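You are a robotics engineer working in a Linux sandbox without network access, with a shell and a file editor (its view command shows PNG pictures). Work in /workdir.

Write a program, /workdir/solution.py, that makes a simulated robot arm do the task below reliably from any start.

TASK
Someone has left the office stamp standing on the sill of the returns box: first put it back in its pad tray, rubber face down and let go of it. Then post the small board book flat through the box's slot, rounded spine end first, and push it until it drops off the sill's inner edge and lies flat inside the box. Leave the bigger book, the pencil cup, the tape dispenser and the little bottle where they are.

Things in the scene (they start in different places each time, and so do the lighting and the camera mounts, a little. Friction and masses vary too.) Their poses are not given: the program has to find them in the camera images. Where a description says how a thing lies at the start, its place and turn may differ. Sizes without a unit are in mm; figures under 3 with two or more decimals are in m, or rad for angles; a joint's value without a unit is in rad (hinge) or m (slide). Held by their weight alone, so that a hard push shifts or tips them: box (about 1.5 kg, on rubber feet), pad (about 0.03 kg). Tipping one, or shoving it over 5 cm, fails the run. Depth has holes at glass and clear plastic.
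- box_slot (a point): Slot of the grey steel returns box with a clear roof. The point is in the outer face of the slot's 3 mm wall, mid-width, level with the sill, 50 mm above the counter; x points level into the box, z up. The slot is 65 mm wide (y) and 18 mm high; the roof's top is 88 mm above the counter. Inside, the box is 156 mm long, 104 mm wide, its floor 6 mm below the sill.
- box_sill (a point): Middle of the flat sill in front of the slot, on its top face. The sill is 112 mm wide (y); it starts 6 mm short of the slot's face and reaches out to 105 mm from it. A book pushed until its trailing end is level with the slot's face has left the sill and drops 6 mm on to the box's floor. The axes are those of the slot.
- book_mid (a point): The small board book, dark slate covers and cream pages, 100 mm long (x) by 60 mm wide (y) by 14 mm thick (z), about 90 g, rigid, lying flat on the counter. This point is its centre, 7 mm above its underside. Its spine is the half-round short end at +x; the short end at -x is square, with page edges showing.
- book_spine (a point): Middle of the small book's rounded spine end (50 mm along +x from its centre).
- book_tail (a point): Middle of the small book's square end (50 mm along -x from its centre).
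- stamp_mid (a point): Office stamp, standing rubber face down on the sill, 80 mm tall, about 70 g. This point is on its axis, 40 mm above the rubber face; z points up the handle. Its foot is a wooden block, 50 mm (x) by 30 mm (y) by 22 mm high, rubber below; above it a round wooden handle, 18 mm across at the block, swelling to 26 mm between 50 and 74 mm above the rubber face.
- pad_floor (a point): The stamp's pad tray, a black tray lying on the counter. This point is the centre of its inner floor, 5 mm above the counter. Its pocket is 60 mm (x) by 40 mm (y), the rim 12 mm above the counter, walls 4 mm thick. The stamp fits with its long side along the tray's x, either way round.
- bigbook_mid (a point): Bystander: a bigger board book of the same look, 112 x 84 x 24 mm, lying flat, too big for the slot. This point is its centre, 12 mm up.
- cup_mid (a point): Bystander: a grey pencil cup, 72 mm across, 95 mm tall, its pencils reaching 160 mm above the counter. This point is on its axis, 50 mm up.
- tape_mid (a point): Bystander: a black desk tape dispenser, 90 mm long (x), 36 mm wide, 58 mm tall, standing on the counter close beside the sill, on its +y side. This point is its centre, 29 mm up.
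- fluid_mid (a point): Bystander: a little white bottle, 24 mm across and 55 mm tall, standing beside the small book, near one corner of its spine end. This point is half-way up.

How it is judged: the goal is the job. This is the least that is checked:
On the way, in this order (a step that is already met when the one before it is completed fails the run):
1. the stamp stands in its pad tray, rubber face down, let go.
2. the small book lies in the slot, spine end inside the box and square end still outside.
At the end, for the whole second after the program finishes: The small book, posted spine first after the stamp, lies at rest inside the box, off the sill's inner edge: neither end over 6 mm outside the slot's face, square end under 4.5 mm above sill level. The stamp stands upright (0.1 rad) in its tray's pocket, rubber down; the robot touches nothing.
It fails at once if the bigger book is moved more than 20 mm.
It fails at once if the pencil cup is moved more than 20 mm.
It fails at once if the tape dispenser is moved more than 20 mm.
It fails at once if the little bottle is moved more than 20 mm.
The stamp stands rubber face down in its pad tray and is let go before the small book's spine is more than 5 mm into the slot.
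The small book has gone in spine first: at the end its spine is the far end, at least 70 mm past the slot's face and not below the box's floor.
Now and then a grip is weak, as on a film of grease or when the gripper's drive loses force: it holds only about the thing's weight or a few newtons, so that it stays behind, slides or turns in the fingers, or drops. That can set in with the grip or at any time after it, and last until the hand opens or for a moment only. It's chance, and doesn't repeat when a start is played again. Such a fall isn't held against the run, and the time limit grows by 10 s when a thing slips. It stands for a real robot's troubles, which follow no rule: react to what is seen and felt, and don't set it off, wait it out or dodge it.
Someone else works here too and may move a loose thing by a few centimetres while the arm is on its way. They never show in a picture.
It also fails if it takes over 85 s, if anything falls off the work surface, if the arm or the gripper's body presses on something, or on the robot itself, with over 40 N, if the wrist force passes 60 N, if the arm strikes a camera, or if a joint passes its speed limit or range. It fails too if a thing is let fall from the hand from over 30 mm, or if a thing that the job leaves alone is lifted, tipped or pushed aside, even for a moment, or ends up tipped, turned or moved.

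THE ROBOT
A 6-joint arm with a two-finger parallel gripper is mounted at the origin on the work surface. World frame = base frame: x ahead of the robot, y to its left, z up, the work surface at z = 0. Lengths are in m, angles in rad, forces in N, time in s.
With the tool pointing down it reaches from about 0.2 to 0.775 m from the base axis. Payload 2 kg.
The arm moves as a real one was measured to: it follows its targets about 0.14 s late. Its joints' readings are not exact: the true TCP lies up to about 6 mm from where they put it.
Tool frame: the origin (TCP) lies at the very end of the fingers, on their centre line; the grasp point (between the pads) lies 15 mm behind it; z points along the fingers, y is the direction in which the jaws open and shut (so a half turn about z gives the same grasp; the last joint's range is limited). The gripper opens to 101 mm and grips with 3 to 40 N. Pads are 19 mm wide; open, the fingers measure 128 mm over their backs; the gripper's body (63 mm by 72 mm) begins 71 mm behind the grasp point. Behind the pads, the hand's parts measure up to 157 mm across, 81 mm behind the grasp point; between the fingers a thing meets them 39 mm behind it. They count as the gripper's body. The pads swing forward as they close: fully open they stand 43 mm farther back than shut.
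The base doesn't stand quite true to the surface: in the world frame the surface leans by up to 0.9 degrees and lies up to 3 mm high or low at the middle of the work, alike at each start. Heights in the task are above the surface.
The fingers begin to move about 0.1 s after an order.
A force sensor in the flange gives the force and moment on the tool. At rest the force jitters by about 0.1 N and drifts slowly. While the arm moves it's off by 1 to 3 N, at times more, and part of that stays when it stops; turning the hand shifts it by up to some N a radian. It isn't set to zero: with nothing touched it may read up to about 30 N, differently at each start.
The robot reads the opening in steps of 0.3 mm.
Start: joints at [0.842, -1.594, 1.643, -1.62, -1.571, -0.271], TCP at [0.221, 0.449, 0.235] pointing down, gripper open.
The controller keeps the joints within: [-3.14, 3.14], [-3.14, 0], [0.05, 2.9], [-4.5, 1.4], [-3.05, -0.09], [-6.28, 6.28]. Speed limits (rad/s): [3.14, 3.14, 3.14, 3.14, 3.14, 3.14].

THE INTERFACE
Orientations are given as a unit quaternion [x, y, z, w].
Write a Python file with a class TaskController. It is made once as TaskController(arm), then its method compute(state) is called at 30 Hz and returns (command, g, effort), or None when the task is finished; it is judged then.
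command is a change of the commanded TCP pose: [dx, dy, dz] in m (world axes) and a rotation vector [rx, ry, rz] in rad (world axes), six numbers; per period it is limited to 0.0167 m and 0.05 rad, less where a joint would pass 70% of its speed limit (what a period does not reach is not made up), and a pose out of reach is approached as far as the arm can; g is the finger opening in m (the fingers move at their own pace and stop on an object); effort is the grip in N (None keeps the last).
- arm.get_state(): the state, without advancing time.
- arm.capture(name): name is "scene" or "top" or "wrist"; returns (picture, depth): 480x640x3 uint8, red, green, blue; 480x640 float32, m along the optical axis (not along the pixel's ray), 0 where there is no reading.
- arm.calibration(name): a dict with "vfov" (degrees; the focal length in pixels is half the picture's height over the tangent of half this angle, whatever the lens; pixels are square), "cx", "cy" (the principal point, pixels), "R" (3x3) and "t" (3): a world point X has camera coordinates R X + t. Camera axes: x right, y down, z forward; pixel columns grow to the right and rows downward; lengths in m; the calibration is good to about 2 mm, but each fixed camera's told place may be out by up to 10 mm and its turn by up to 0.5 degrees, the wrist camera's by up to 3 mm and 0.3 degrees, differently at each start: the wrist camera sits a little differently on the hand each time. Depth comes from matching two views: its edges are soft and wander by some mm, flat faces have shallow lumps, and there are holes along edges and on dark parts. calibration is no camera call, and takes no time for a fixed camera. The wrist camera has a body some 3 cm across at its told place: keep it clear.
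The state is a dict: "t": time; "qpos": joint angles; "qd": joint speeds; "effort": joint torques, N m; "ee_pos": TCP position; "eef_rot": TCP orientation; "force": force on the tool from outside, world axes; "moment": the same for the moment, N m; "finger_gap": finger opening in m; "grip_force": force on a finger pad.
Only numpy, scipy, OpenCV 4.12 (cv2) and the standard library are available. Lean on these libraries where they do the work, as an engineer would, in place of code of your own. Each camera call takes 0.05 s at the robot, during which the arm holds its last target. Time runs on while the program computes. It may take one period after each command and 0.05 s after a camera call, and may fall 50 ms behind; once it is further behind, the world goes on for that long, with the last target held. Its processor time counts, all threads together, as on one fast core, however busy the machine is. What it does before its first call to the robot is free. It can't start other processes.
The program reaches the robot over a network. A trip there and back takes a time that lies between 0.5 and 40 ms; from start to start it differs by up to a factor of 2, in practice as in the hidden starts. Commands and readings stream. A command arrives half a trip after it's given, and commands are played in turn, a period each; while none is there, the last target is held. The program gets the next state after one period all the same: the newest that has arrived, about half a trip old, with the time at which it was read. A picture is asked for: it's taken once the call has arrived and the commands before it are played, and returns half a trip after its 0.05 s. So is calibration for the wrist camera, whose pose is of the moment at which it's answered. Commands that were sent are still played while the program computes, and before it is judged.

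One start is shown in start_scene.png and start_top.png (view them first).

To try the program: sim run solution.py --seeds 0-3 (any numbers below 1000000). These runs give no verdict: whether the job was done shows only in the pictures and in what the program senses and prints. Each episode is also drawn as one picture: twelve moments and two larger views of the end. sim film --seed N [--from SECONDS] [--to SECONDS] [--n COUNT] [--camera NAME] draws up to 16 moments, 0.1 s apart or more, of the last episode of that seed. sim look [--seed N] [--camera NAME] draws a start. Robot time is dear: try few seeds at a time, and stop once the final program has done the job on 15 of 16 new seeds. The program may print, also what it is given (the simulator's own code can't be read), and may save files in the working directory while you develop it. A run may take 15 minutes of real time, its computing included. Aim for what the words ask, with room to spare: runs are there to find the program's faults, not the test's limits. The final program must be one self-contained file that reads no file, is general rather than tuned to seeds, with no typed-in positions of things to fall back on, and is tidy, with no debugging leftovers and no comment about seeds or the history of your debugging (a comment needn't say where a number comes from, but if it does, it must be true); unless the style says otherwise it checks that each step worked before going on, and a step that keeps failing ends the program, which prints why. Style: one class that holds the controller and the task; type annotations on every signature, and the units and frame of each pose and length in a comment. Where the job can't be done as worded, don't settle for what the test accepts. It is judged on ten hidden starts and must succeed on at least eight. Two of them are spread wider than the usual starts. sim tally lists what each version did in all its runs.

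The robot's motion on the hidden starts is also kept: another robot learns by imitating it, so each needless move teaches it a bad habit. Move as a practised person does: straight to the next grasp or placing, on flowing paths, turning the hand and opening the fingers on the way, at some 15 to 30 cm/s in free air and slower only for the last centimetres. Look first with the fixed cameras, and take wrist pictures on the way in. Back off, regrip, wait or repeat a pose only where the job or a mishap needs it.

View /workdir/start_scene.png

View /workdir/start_top.png

```bash
cd /workdir; ls -la; sim --help; sim run --help; sim film --help; sim look --help; nproc; python3 -V; python3 -c "import numpy, scipy, cv2; print(numpy.__version__, scipy.__version__, cv2.__version__)"; pip list 2>/dev/null
```

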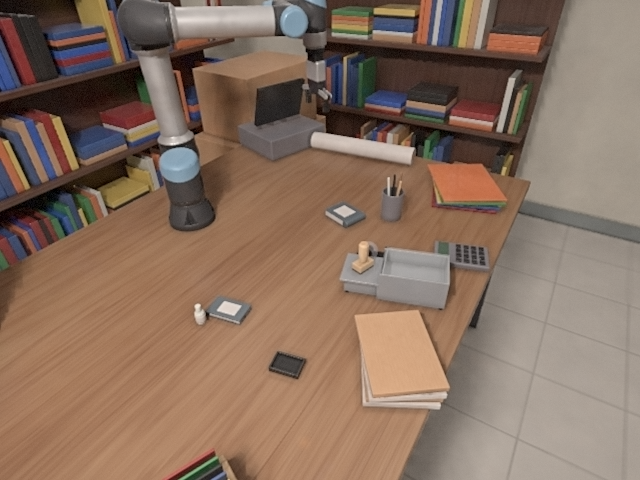

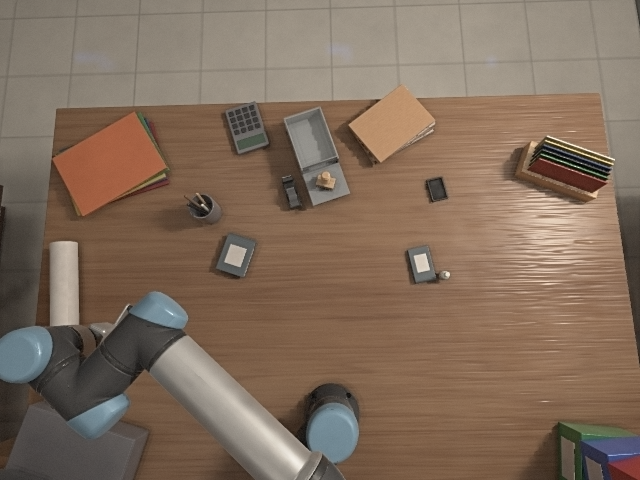

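```text
total 796
drwxr-xr-x  3 agent agent   4096 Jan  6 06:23 .
drwxr-xr-x 23 root  root    4096 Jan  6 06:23 ..
drwxr-xr-x  2 agent agent   4096 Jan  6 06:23 pics
-rw-r--r--  1 agent agent 415007 Jan  1  1970 start_scene.png
-rw-r--r--  1 agent agent 384946 Jan  1  1970 start_top.png
usage: sim [-h] {run,look,film,tally} ...

positional arguments:
  {run,look,film,tally}

options:
  -h, --help            show this help message and exit
usage: sim run [-h] [--seeds SEEDS] [--film] program

positional arguments:
  program

options:
  -h, --help     show this help message and exit
  --seeds SEEDS
  --film
usage: sim film [-h] [--seed SEED] [--from START] [--to STOP] [--n N]
                [--camera CAMERA]

options:
  -h, --help       show this help message and exit
  --seed SEED
  --from START
  --to STOP
  --n N
  --camera CAMERA
usage: sim look [-h] [--seed SEED] [--camera CAMERA]

options:
  -h, --help       show this help message and exit
  --seed SEED
  --camera CAMERA
4
Python 3.13.15
2.3.5 1.16.1 4.12.0
```

```bash
cd /workdir; mkdir -p data; cat > probe.py <<'E'
import numpy as np, pickle, time, os
class TaskController:
    def __init__(s, arm):
        s.arm=arm; s.n=0
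    def compute(s, st):
        d={'state':st}
        for c in ('top','scene','wrist'):
            d[c]=(*s.arm.capture(c), s.arm.calibration(c))
        k=len([f for f in os.listdir('data') if f.startswith('start')])
        pickle.dump(d,open(f'data/start{k}.pkl','wb'))
        print(k, st)
        if k==0:
            for c in ('top','scene','wrist'): print(c,d[c][2])
        return None
E
sim run probe.py --seeds 0; ls data pics; sim tally
```

```text
seed 0: ran (1.5 s)
  peaks (forces smoothed over 0.04 s; joint_speed as a share of its limit): {'wrist_N': 0.03, 'joint_speed': 0.0}
  printed:
    0 {'t': 0.0, 'qpos': array([ 0.841692, -1.5939  ,  1.643412, -1.6203  , -1.5708  , -0.271308]), 'qd': array([ 0.00021994, -0.00020583, -0.00067439, -0.0005986 , -0.00020626,
            0.00028058]), 'effort': array([ 6.93905594e-03, -2.07388175e+01, -2.25624406e+01, -2.44849326e+00,
            1.79249688e-02,  5.67743027e-03]), 'ee_pos': array([0.22097612, 0.44850732, 0.23498797]), 'eef_rot': array([ 8.49109069e-01,  5.28217558e-01, -3.47851517e-06,  2.93375518e-06]), 'force': array([  6.18752393,  11.72991512, -19.63724081]), 'moment': array([ 0.26594392, -0.35046541, -0.12420943]), 'grip_force': 0.0, 'finger_gap': 0.10081199999999998}
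    top {'vfov': 58.88637725068229, 'cx': 320.3889283003152, 'cy': 234.40935436549967, 'R': array([[-0.01012552, -0.99984349,  0.01450782],
           [-0.98274922,  0.00727093, -0.18480017],
           [ 0.18466576, -0.01612875, -0.98266903]]), 't': array([0.00338751, 0.50985525, 1.13366482])}
    scene {'vfov': 60.0205748222503, 'cx': 317.1492520187802, 'cy': 242.8657360759536, 'R': array([[ 0.84739898,  0.5309079 , -0.00719532],
           [ 0.31937089, -0.52049042, -0.79189138],
           [-0.42416649,  0.66874997, -0.61061958]]), 't': array([-0.42112945, -0.08146354,  1.39048116])}
    wrist {'vfov': 51.643526924323595, 'cx': 313.88910922058665, 'cy': 238.8720840252966, 'R': array([[ 8.97423655e-01, -4.41169789e-01,  2.32011105e-05],
           [-4.06035308e-01, -8.25932838e-01,  3.91114147e-01],
           [-1.72528583e-01, -3.51004508e-01, -9.20342178e-01]]), 't': array([-0.01679652,  0.38155631,  0.60654362])}
1 run
data:
start0.pkl

pics:
version 1, probe.py: 1 runs, on seeds 0; peak wrist force 0 N, highest fall 0 mm, largest shift of a thing to be left alone 0 mm
The program as it stands hasn't run.
```

```bash
cd /workdir; sed -i 's/print(k, st)/print(k)/' probe.py; sim run probe.py --seeds 1-11 | grep -v peaks | tr '\n' ' '; ls pics; sim look --seed 0 --camera wrist; cat > v.py <<'E'
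import pickle, numpy as np, cv2
ims=[pickle.load(open(f'data/start{k}.pkl','rb')) for k in range(12)]
for c in ('top','scene'):
    rows=[np.hstack([ims[r*3+j][c][0] for j in range(3)]) for r in range(4)]
    cv2.imwrite(f'pics/all_{c}.png',np.vstack(rows)[...,::-1])
E
python3 v.py
```

View /workdir/pics/all_top.png

View /workdir/pics/all_scene.png

```text
seed 1: ran (1.53 s)   printed:     2 seed 2: ran (1.53 s)   printed:     1 seed 3: ran (1.53 s)   printed:     3 seed 4: ran (1.54 s)   printed:     4 seed 5: ran (1.51 s)   printed:     5 seed 6: ran (1.54 s)   printed:     6 seed 7: ran (1.52 s)   printed:     7 seed 8: ran (1.5 s)   printed:     8 seed 9: ran (1.52 s)   printed:     9 seed 10: ran (1.53 s)   printed:     11 seed 11: ran (1.52 s)   printed:     10 11 run picture: /workdir/pics/look_1.png
```

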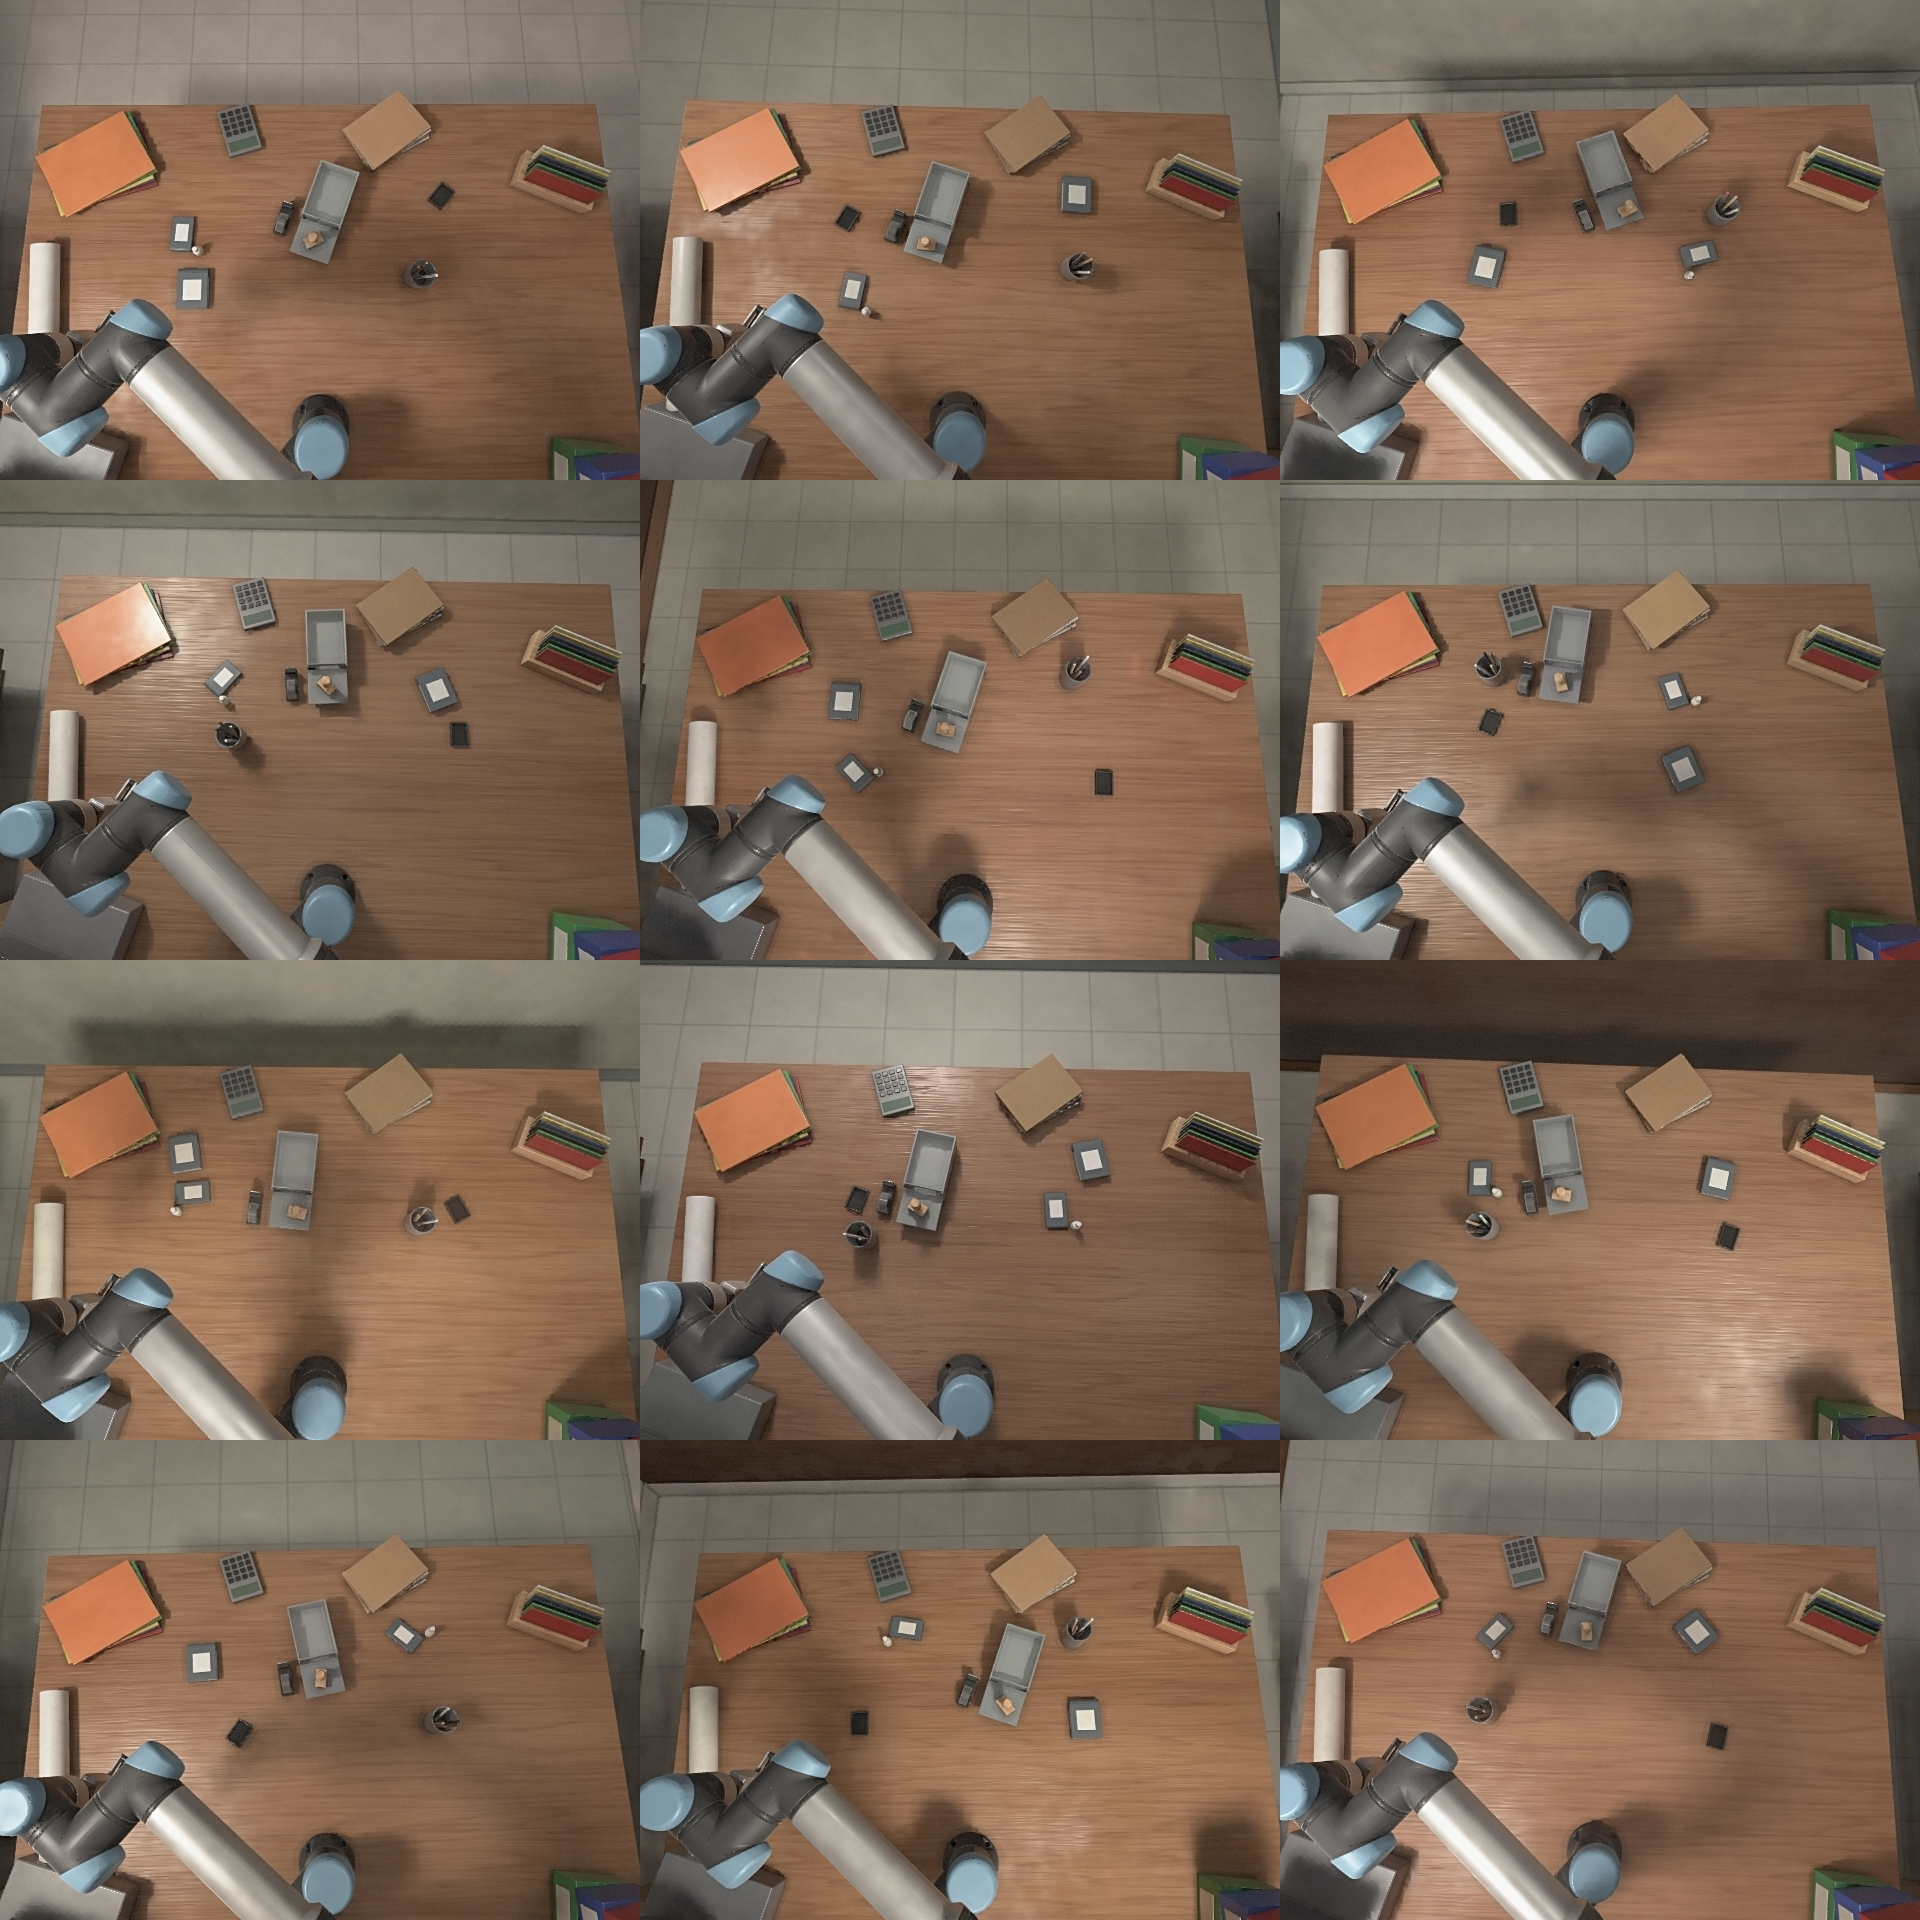

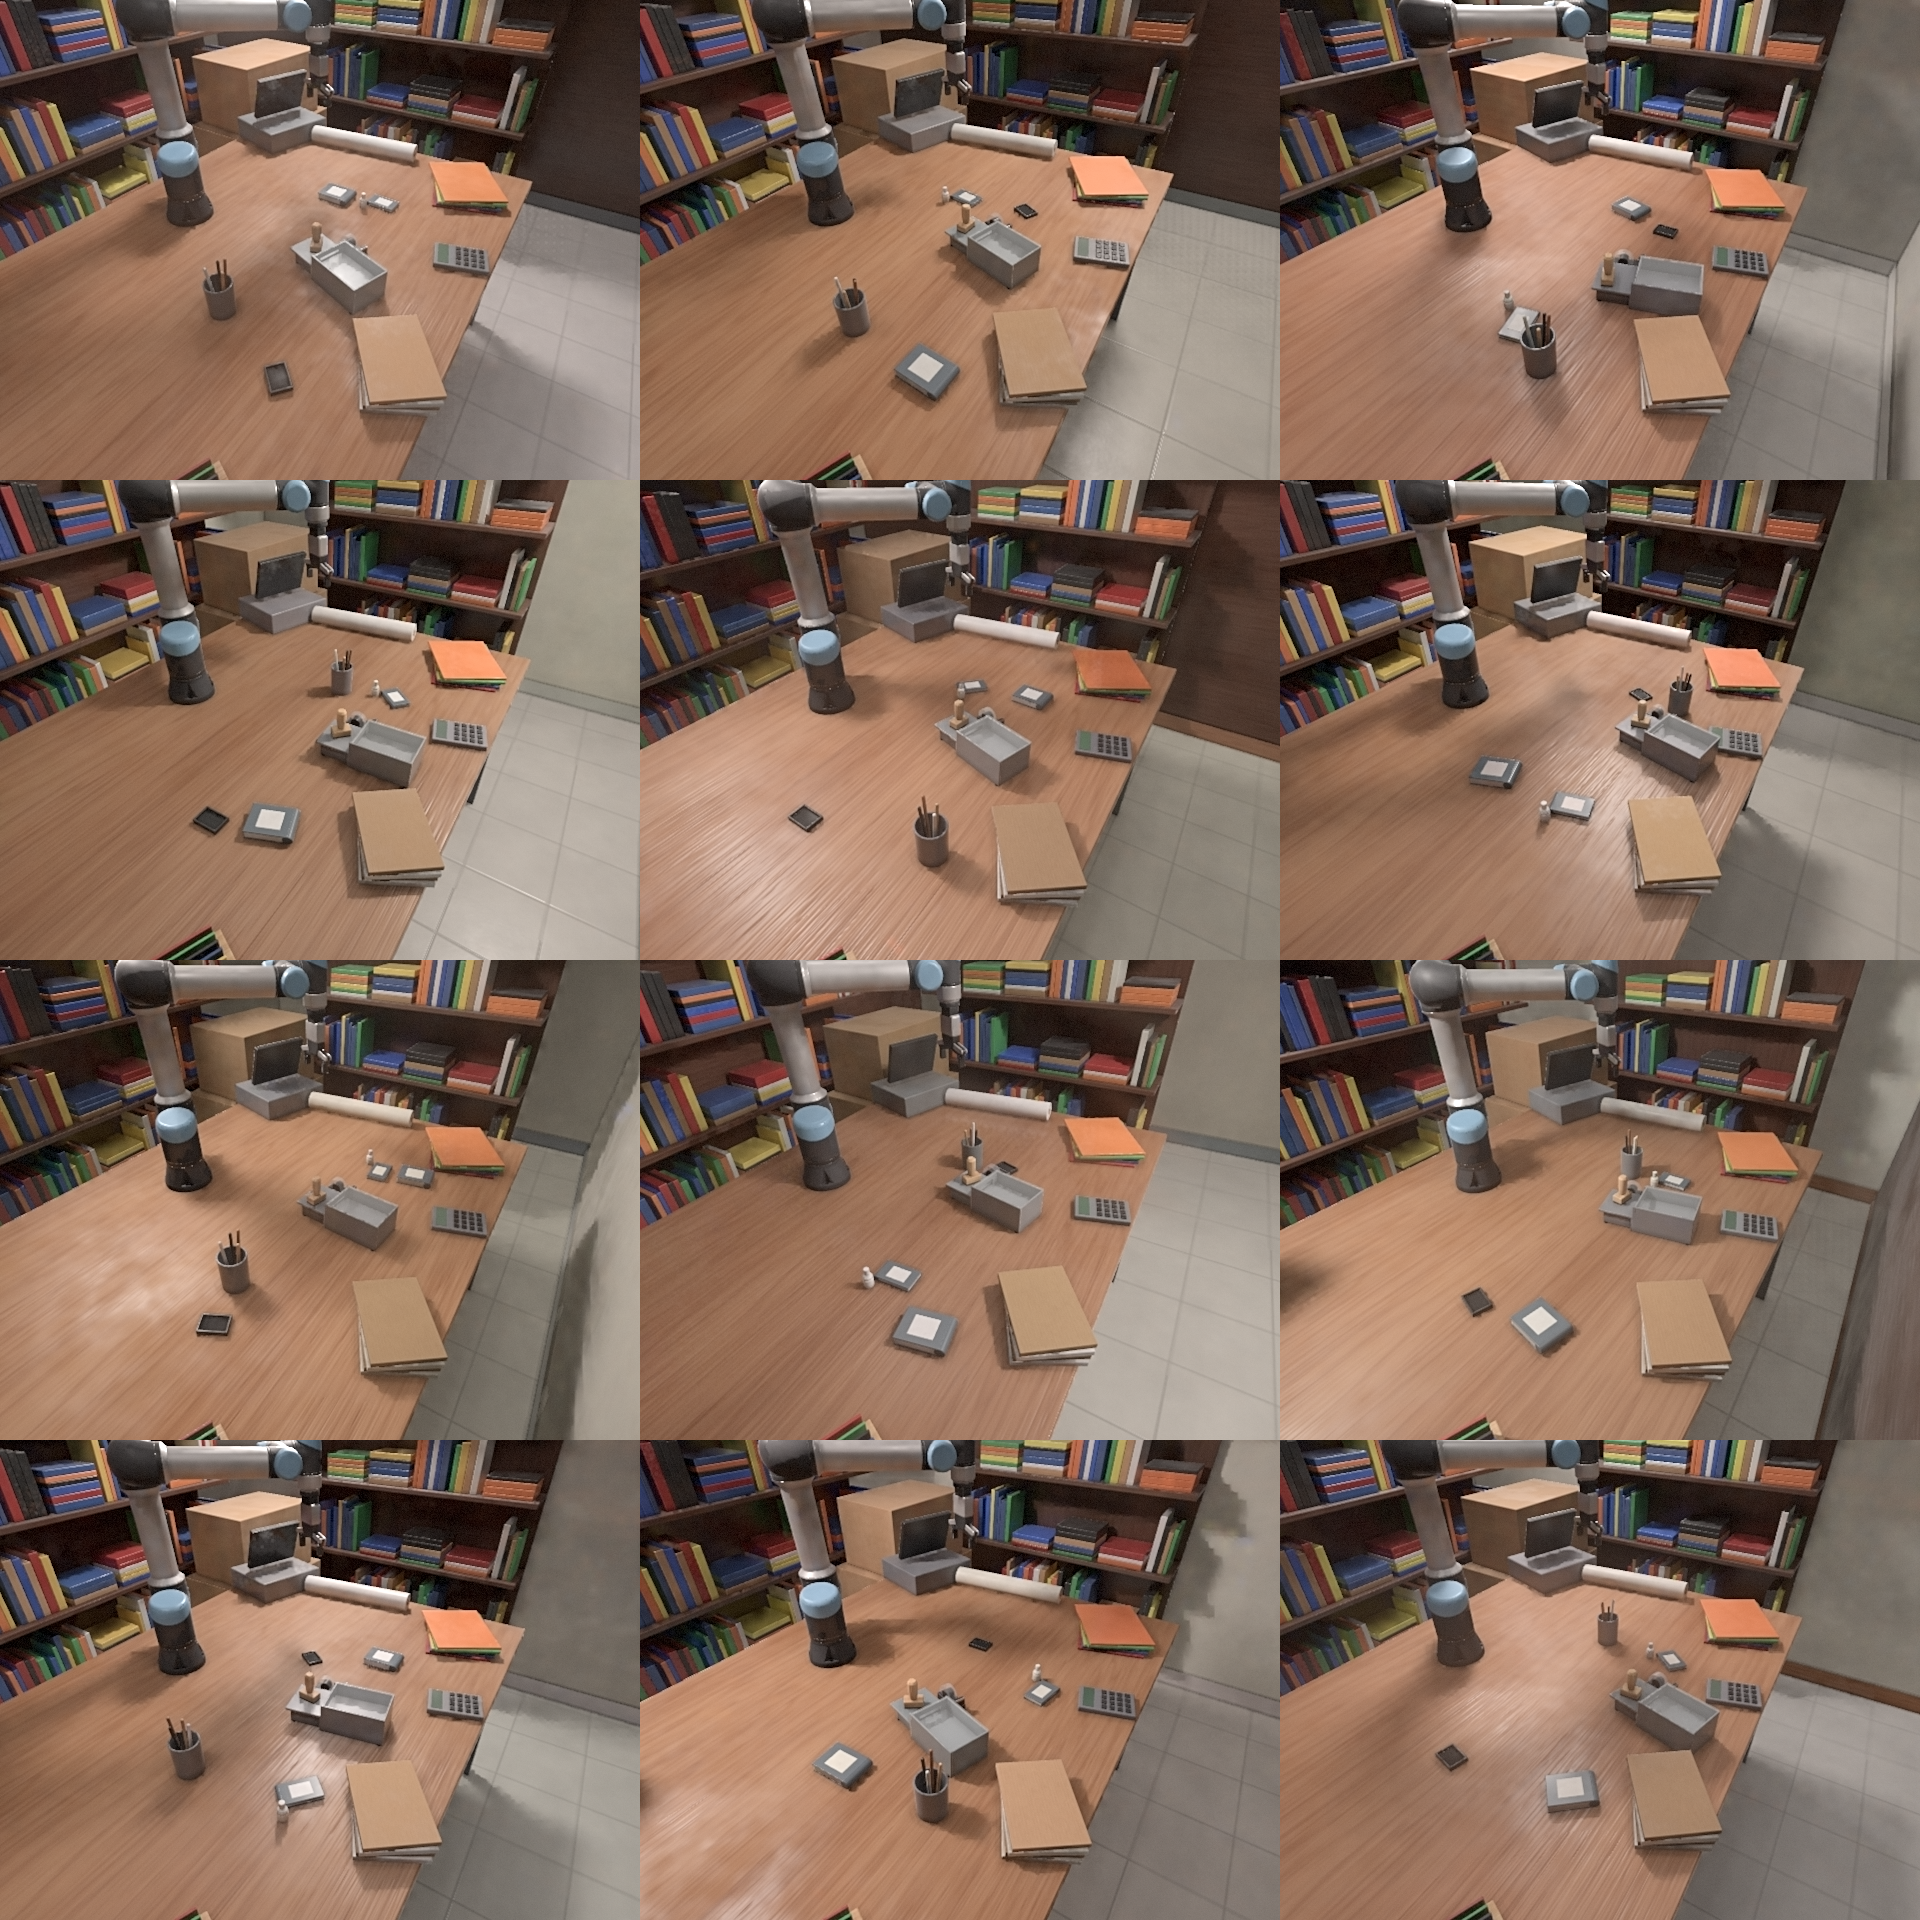

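```bash
cd /workdir; cat > util.py <<'E'
import pickle, numpy as np, cv2
from scipy.spatial.transform import Rotation as Rot
def cloud(rgb,dep,cal):
    f=240/np.tan(np.radians(cal['vfov'])/2)
    u,v=np.meshgrid(np.arange(640),np.arange(480))
    P=np.stack([(u-cal['cx'])/f*dep,(v-cal['cy'])/f*dep,dep],-1)
    return (P-cal['t'])@cal['R']
def hcol(z,ok,lo=-0.01,hi=0.1):
    c=cv2.applyColorMap(np.clip((z-lo)/(hi-lo)*255,0,255).astype(np.uint8),cv2.COLORMAP_TURBO); c[~ok]=0; return c
E
cat > v.py <<'E'
from util import *
rows=[]
for k in (0,3):
    d=pickle.load(open(f'data/start{k}.pkl','rb'))
    rgb,dep,cal=d['top']; W=cloud(rgb,dep,cal)
    a=rgb[...,::-1][110:330,140:480]; b=hcol(W[...,2],dep>0)[110:330,140:480]
    rows.append(cv2.resize(np.hstack([a,b]),None,fx=3,fy=3,interpolation=cv2.INTER_NEAREST))
    st=d['state']; R=Rot.from_quat(st['eef_rot']).as_matrix(); c=d['wrist'][2]
    print(R.T@(-c['R'].T@c['t']-st['ee_pos']), '\n', R.T@c['R'].T, c['vfov'],c['cx'],c['cy'])
    for n in ('top','scene'): c=d[n][2]; print(n,-c['R'].T@c['t'])
cv2.imwrite('pics/a.png',np.vstack(rows))
rgb,dep,cal=d['wrist']; W=cloud(rgb,dep,cal)
r2,d2,c2=d['scene']; W2=cloud(r2,d2,c2)
cv2.imwrite('pics/b.png',np.vstack([np.hstack([rgb[...,::-1],hcol(W[...,2],dep>0,-0.01,0.01)]),np.hstack([r2[...,::-1],hcol(W2[...,2],d2>0)])]))
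E
python3 v.py
```

View /workdir/pics/a.png

View /workdir/pics/b.png

```text
[ 0.08841411  0.01626685 -0.17400879] 
 [[ 8.94573165e-04 -9.20345340e-01 -3.91105682e-01]
 [ 9.99999600e-01  8.14750633e-04  3.70030058e-04]
 [-2.19018374e-05 -3.91105856e-01  9.20345701e-01]] 51.643526924323595 313.88910922058665 238.8720840252966
top [0.29174507 0.01796445 1.2081895 ]
scene [ 0.97267726 -0.74870427  0.78151458]
[ 0.08841099  0.01627521 -0.17400205] 
 [[ 8.94769665e-04 -9.20339447e-01 -3.91119548e-01]
 [ 9.99999599e-01  8.11680978e-04  3.77754791e-04]
 [-3.01983381e-05 -3.91119730e-01  9.20339805e-01]] 51.643526924323595 313.88910922058665 238.8720840252966
top [0.29682829 0.02890245 1.23577025]
scene [ 0.99120747 -0.75407943  0.76492721]
```

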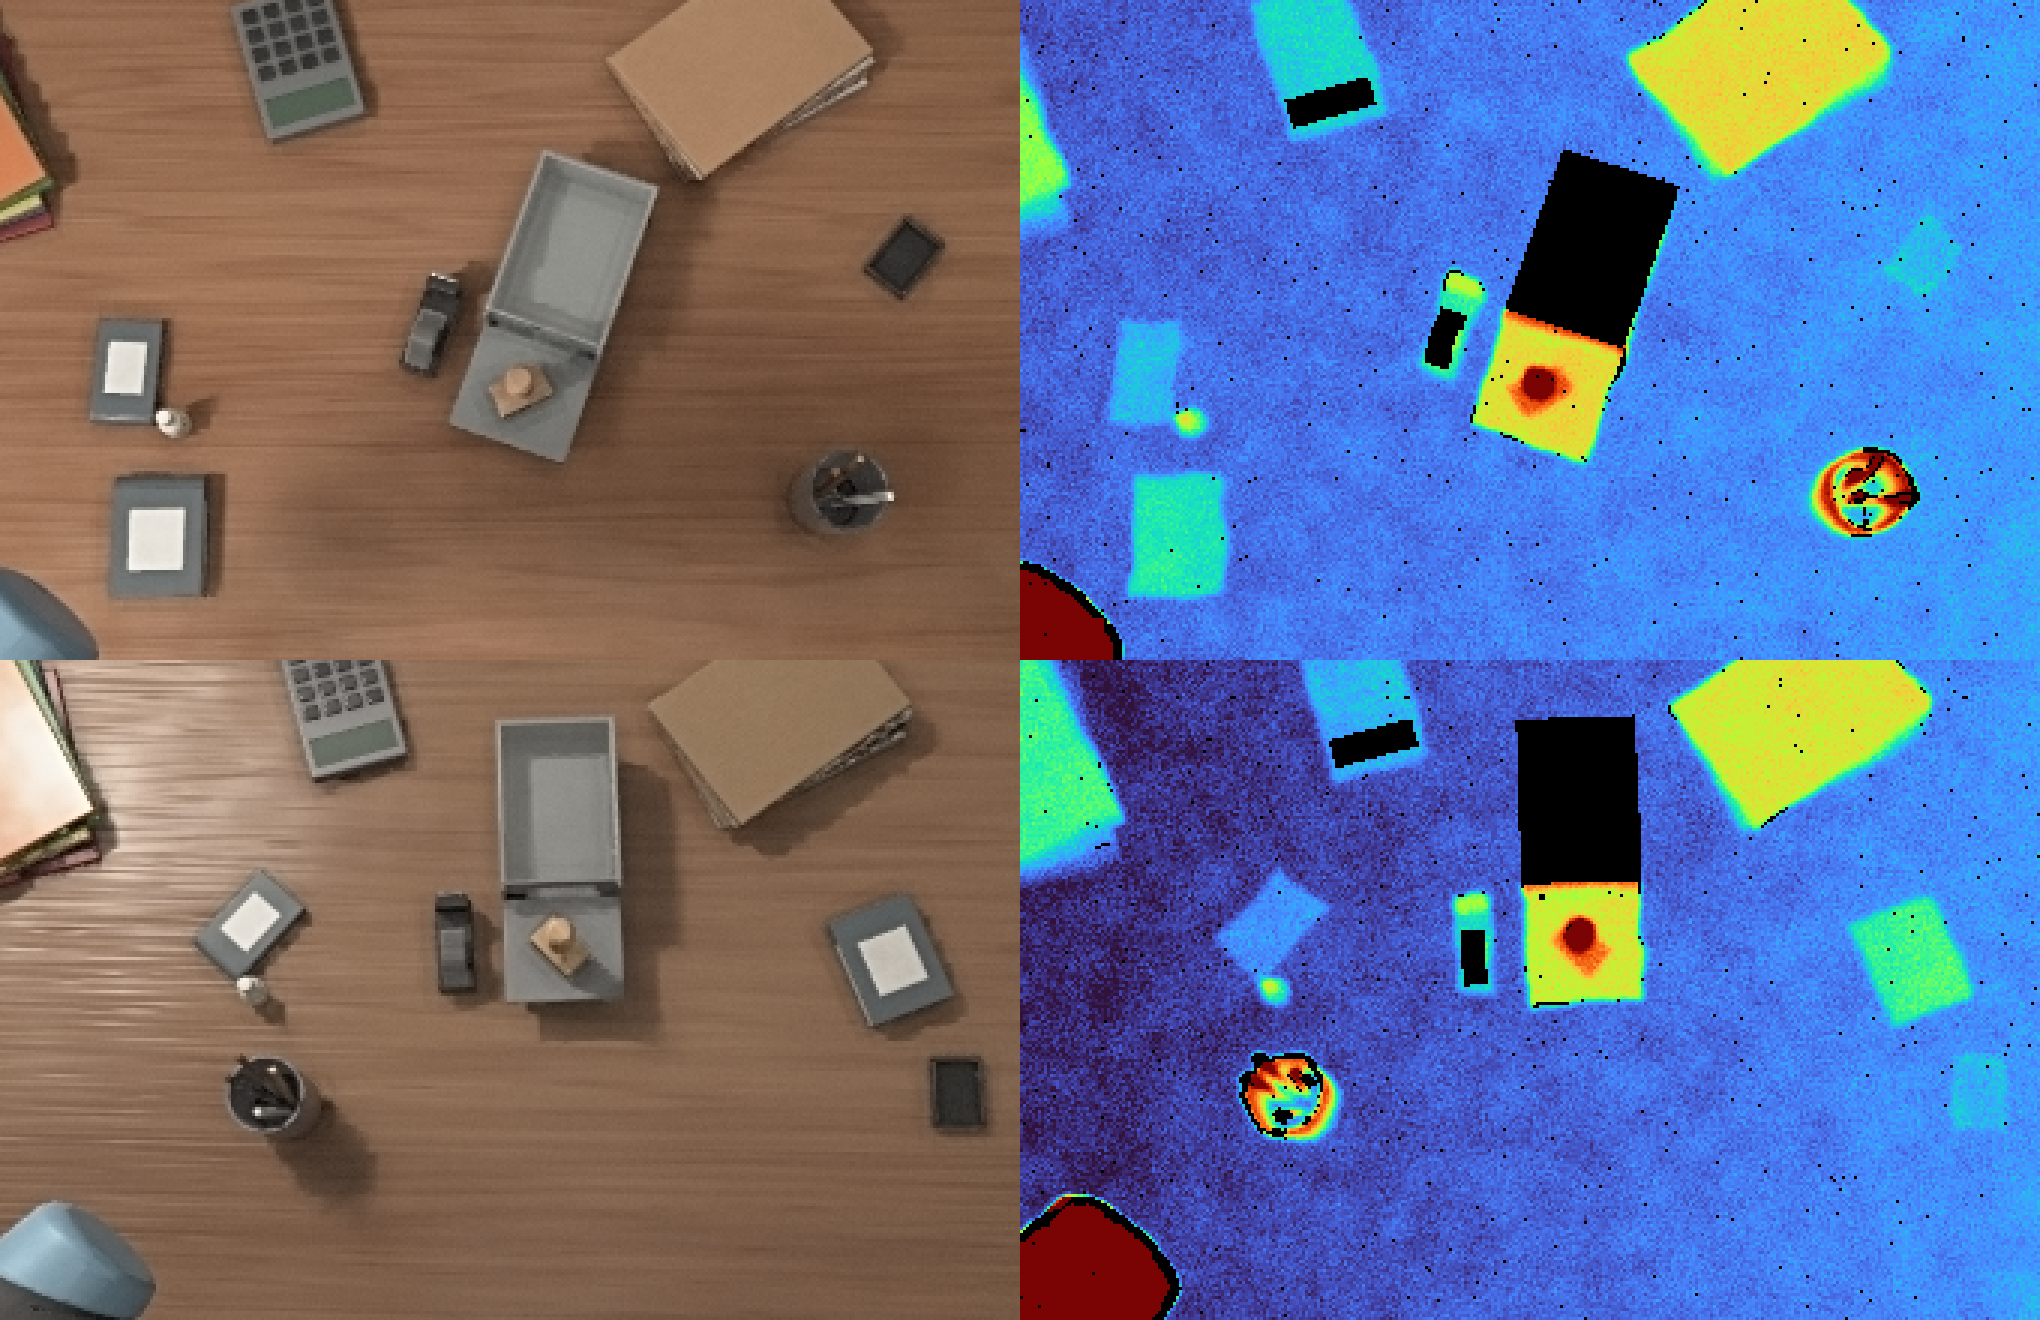

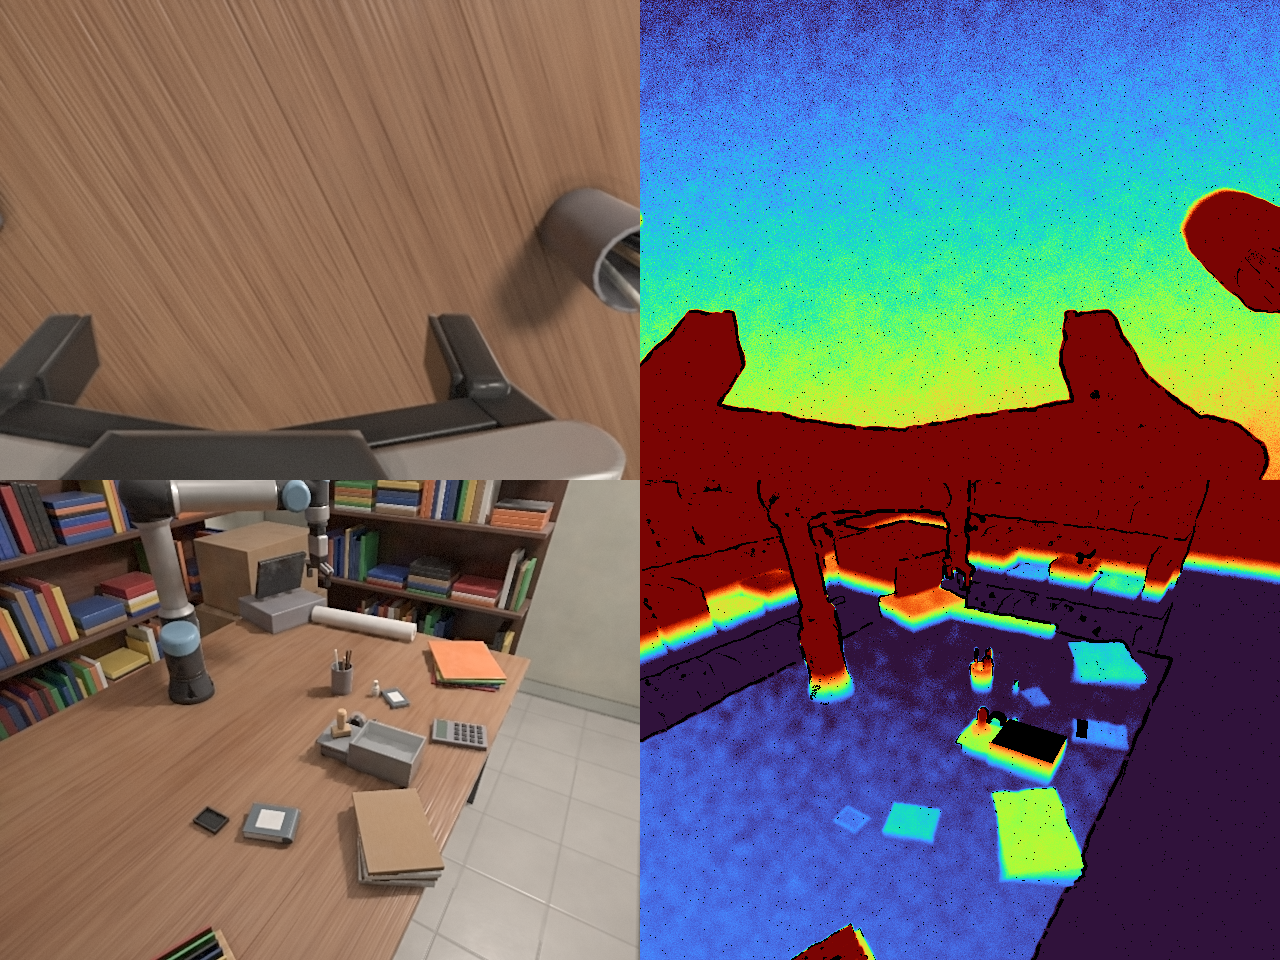

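```bash
cd /workdir; cat > v.py <<'E'
from util import *
np.set_printoptions(precision=2,suppress=True,linewidth=150)
def fit(W,m):
    P=W[m]; A=np.c_[P[:,0]-0.5,P[:,1],np.ones(len(P))]; w=np.abs(P[:,2]-np.median(P[:,2]))<0.02
    for th in (0.01,0.006,0.004,0.004):
        c=np.linalg.lstsq(A[w],P[w,2],rcond=None)[0]; r=P[:,2]-A@c; w=np.abs(r)<th
    return c,r[w].std()
res={n:[] for n in ('top','scene','wrist')}; ims=[]
for k in range(12):
    d=pickle.load(open(f'data/start{k}.pkl','rb')); s=''
    for n in res:
        rgb,dep,cal=d[n]; W=cloud(rgb,dep,cal)
        m=(dep>0)&(abs(W[...,2])<0.04)
        if n!='wrist': m&=(W[...,0]>0.15)&(W[...,0]<0.8)&(abs(W[...,1])<0.5)
        c,sd=fit(W,m); z=c[2] if n!='wrist' else c[2]+c[0]*(0.2-0.5)+c[1]*0.4
        res[n].append([np.degrees(c[0]),np.degrees(c[1]),z*1e3]); s+=f'{n} {np.array(res[n][-1])} sd {sd*1e3:.2f} | '
        if k<3: ims.append(hcol(cv2.medianBlur((W[...,2]-(W[...,0]-0.5)*c[0]-W[...,1]*c[1]-c[2]).astype(np.float32),5),dep>0,-0.004,0.004))
    print(s)
for n in res: print(n,np.mean(res[n],0),np.std(res[n],0))
cv2.imwrite('pics/a.png',np.vstack([np.hstack(ims[i*3:i*3+3]) for i in range(3)]))
E
python3 v.py
```

View /workdir/pics/a.png

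```text
top [-0.17 -0.63  7.56] sd 1.97 | scene [-0.44 -0.37 18.2 ] sd 1.68 | wrist [-0.53 -1.29 -5.48] sd 0.86 | 
top [ 0.14 -0.66  7.83] sd 2.00 | scene [-0.02 -0.23  2.02] sd 1.69 | wrist [-0.16 -1.42 -6.47] sd 0.85 | 
top [-0.16 -0.3   0.21] sd 1.99 | scene [ 0.02 -0.45 -0.47] sd 1.68 | wrist [-0.39 -1.39 -6.09] sd 0.85 | 
top [-0.12 -1.08  3.  ] sd 1.99 | scene [ 0.02 -0.87 -5.31] sd 1.70 | wrist [-0.45 -1.37 -4.25] sd 0.84 | 
top [-0.24 -0.71 -3.59] sd 1.99 | scene [-0.35 -0.67  9.93] sd 1.66 | wrist [-0.4  -1.41 -8.1 ] sd 0.86 | 
top [-0.1  -0.71  1.62] sd 1.98 | scene [-0.28 -0.88  4.59] sd 1.69 | wrist [-0.26 -1.37 -6.51] sd 0.85 | 
top [ 0.03 -1.11  1.89] sd 1.98 | scene [ 0.12 -0.67  6.49] sd 1.69 | wrist [-0.42 -1.39 -5.01] sd 0.85 | 
top [ 0.28 -0.79  5.28] sd 1.98 | scene [-0.33 -0.63  5.56] sd 1.65 | wrist [-0.34 -1.54 -6.46] sd 0.85 | 
top [-0.09 -0.74  6.02] sd 1.97 | scene [ 0.17 -1.07 -8.17] sd 1.65 | wrist [-0.17 -1.48 -6.22] sd 0.85 | 
top [-0.02 -0.8  -1.01] sd 2.00 | scene [ 0.11 -0.33  8.51] sd 1.66 | wrist [-0.17 -1.22 -4.33] sd 0.85 | 
top [-0.34 -0.79 -1.87] sd 2.00 | scene [-0.36 -0.8  -0.55] sd 1.71 | wrist [-0.1  -1.51 -6.28] sd 0.84 | 
top [-0.19 -0.36 -1.86] sd 1.99 | scene [ 0.18 -0.49  6.23] sd 1.66 | wrist [-0.43 -1.29 -8.21] sd 0.85 | 
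top [-0.08 -0.72  2.09] [0.16 0.23 3.72]
scene [-0.1  -0.62  3.92] [0.23 0.24 6.77]
wrist [-0.32 -1.39 -6.12] [0.13 0.09 1.19]
```

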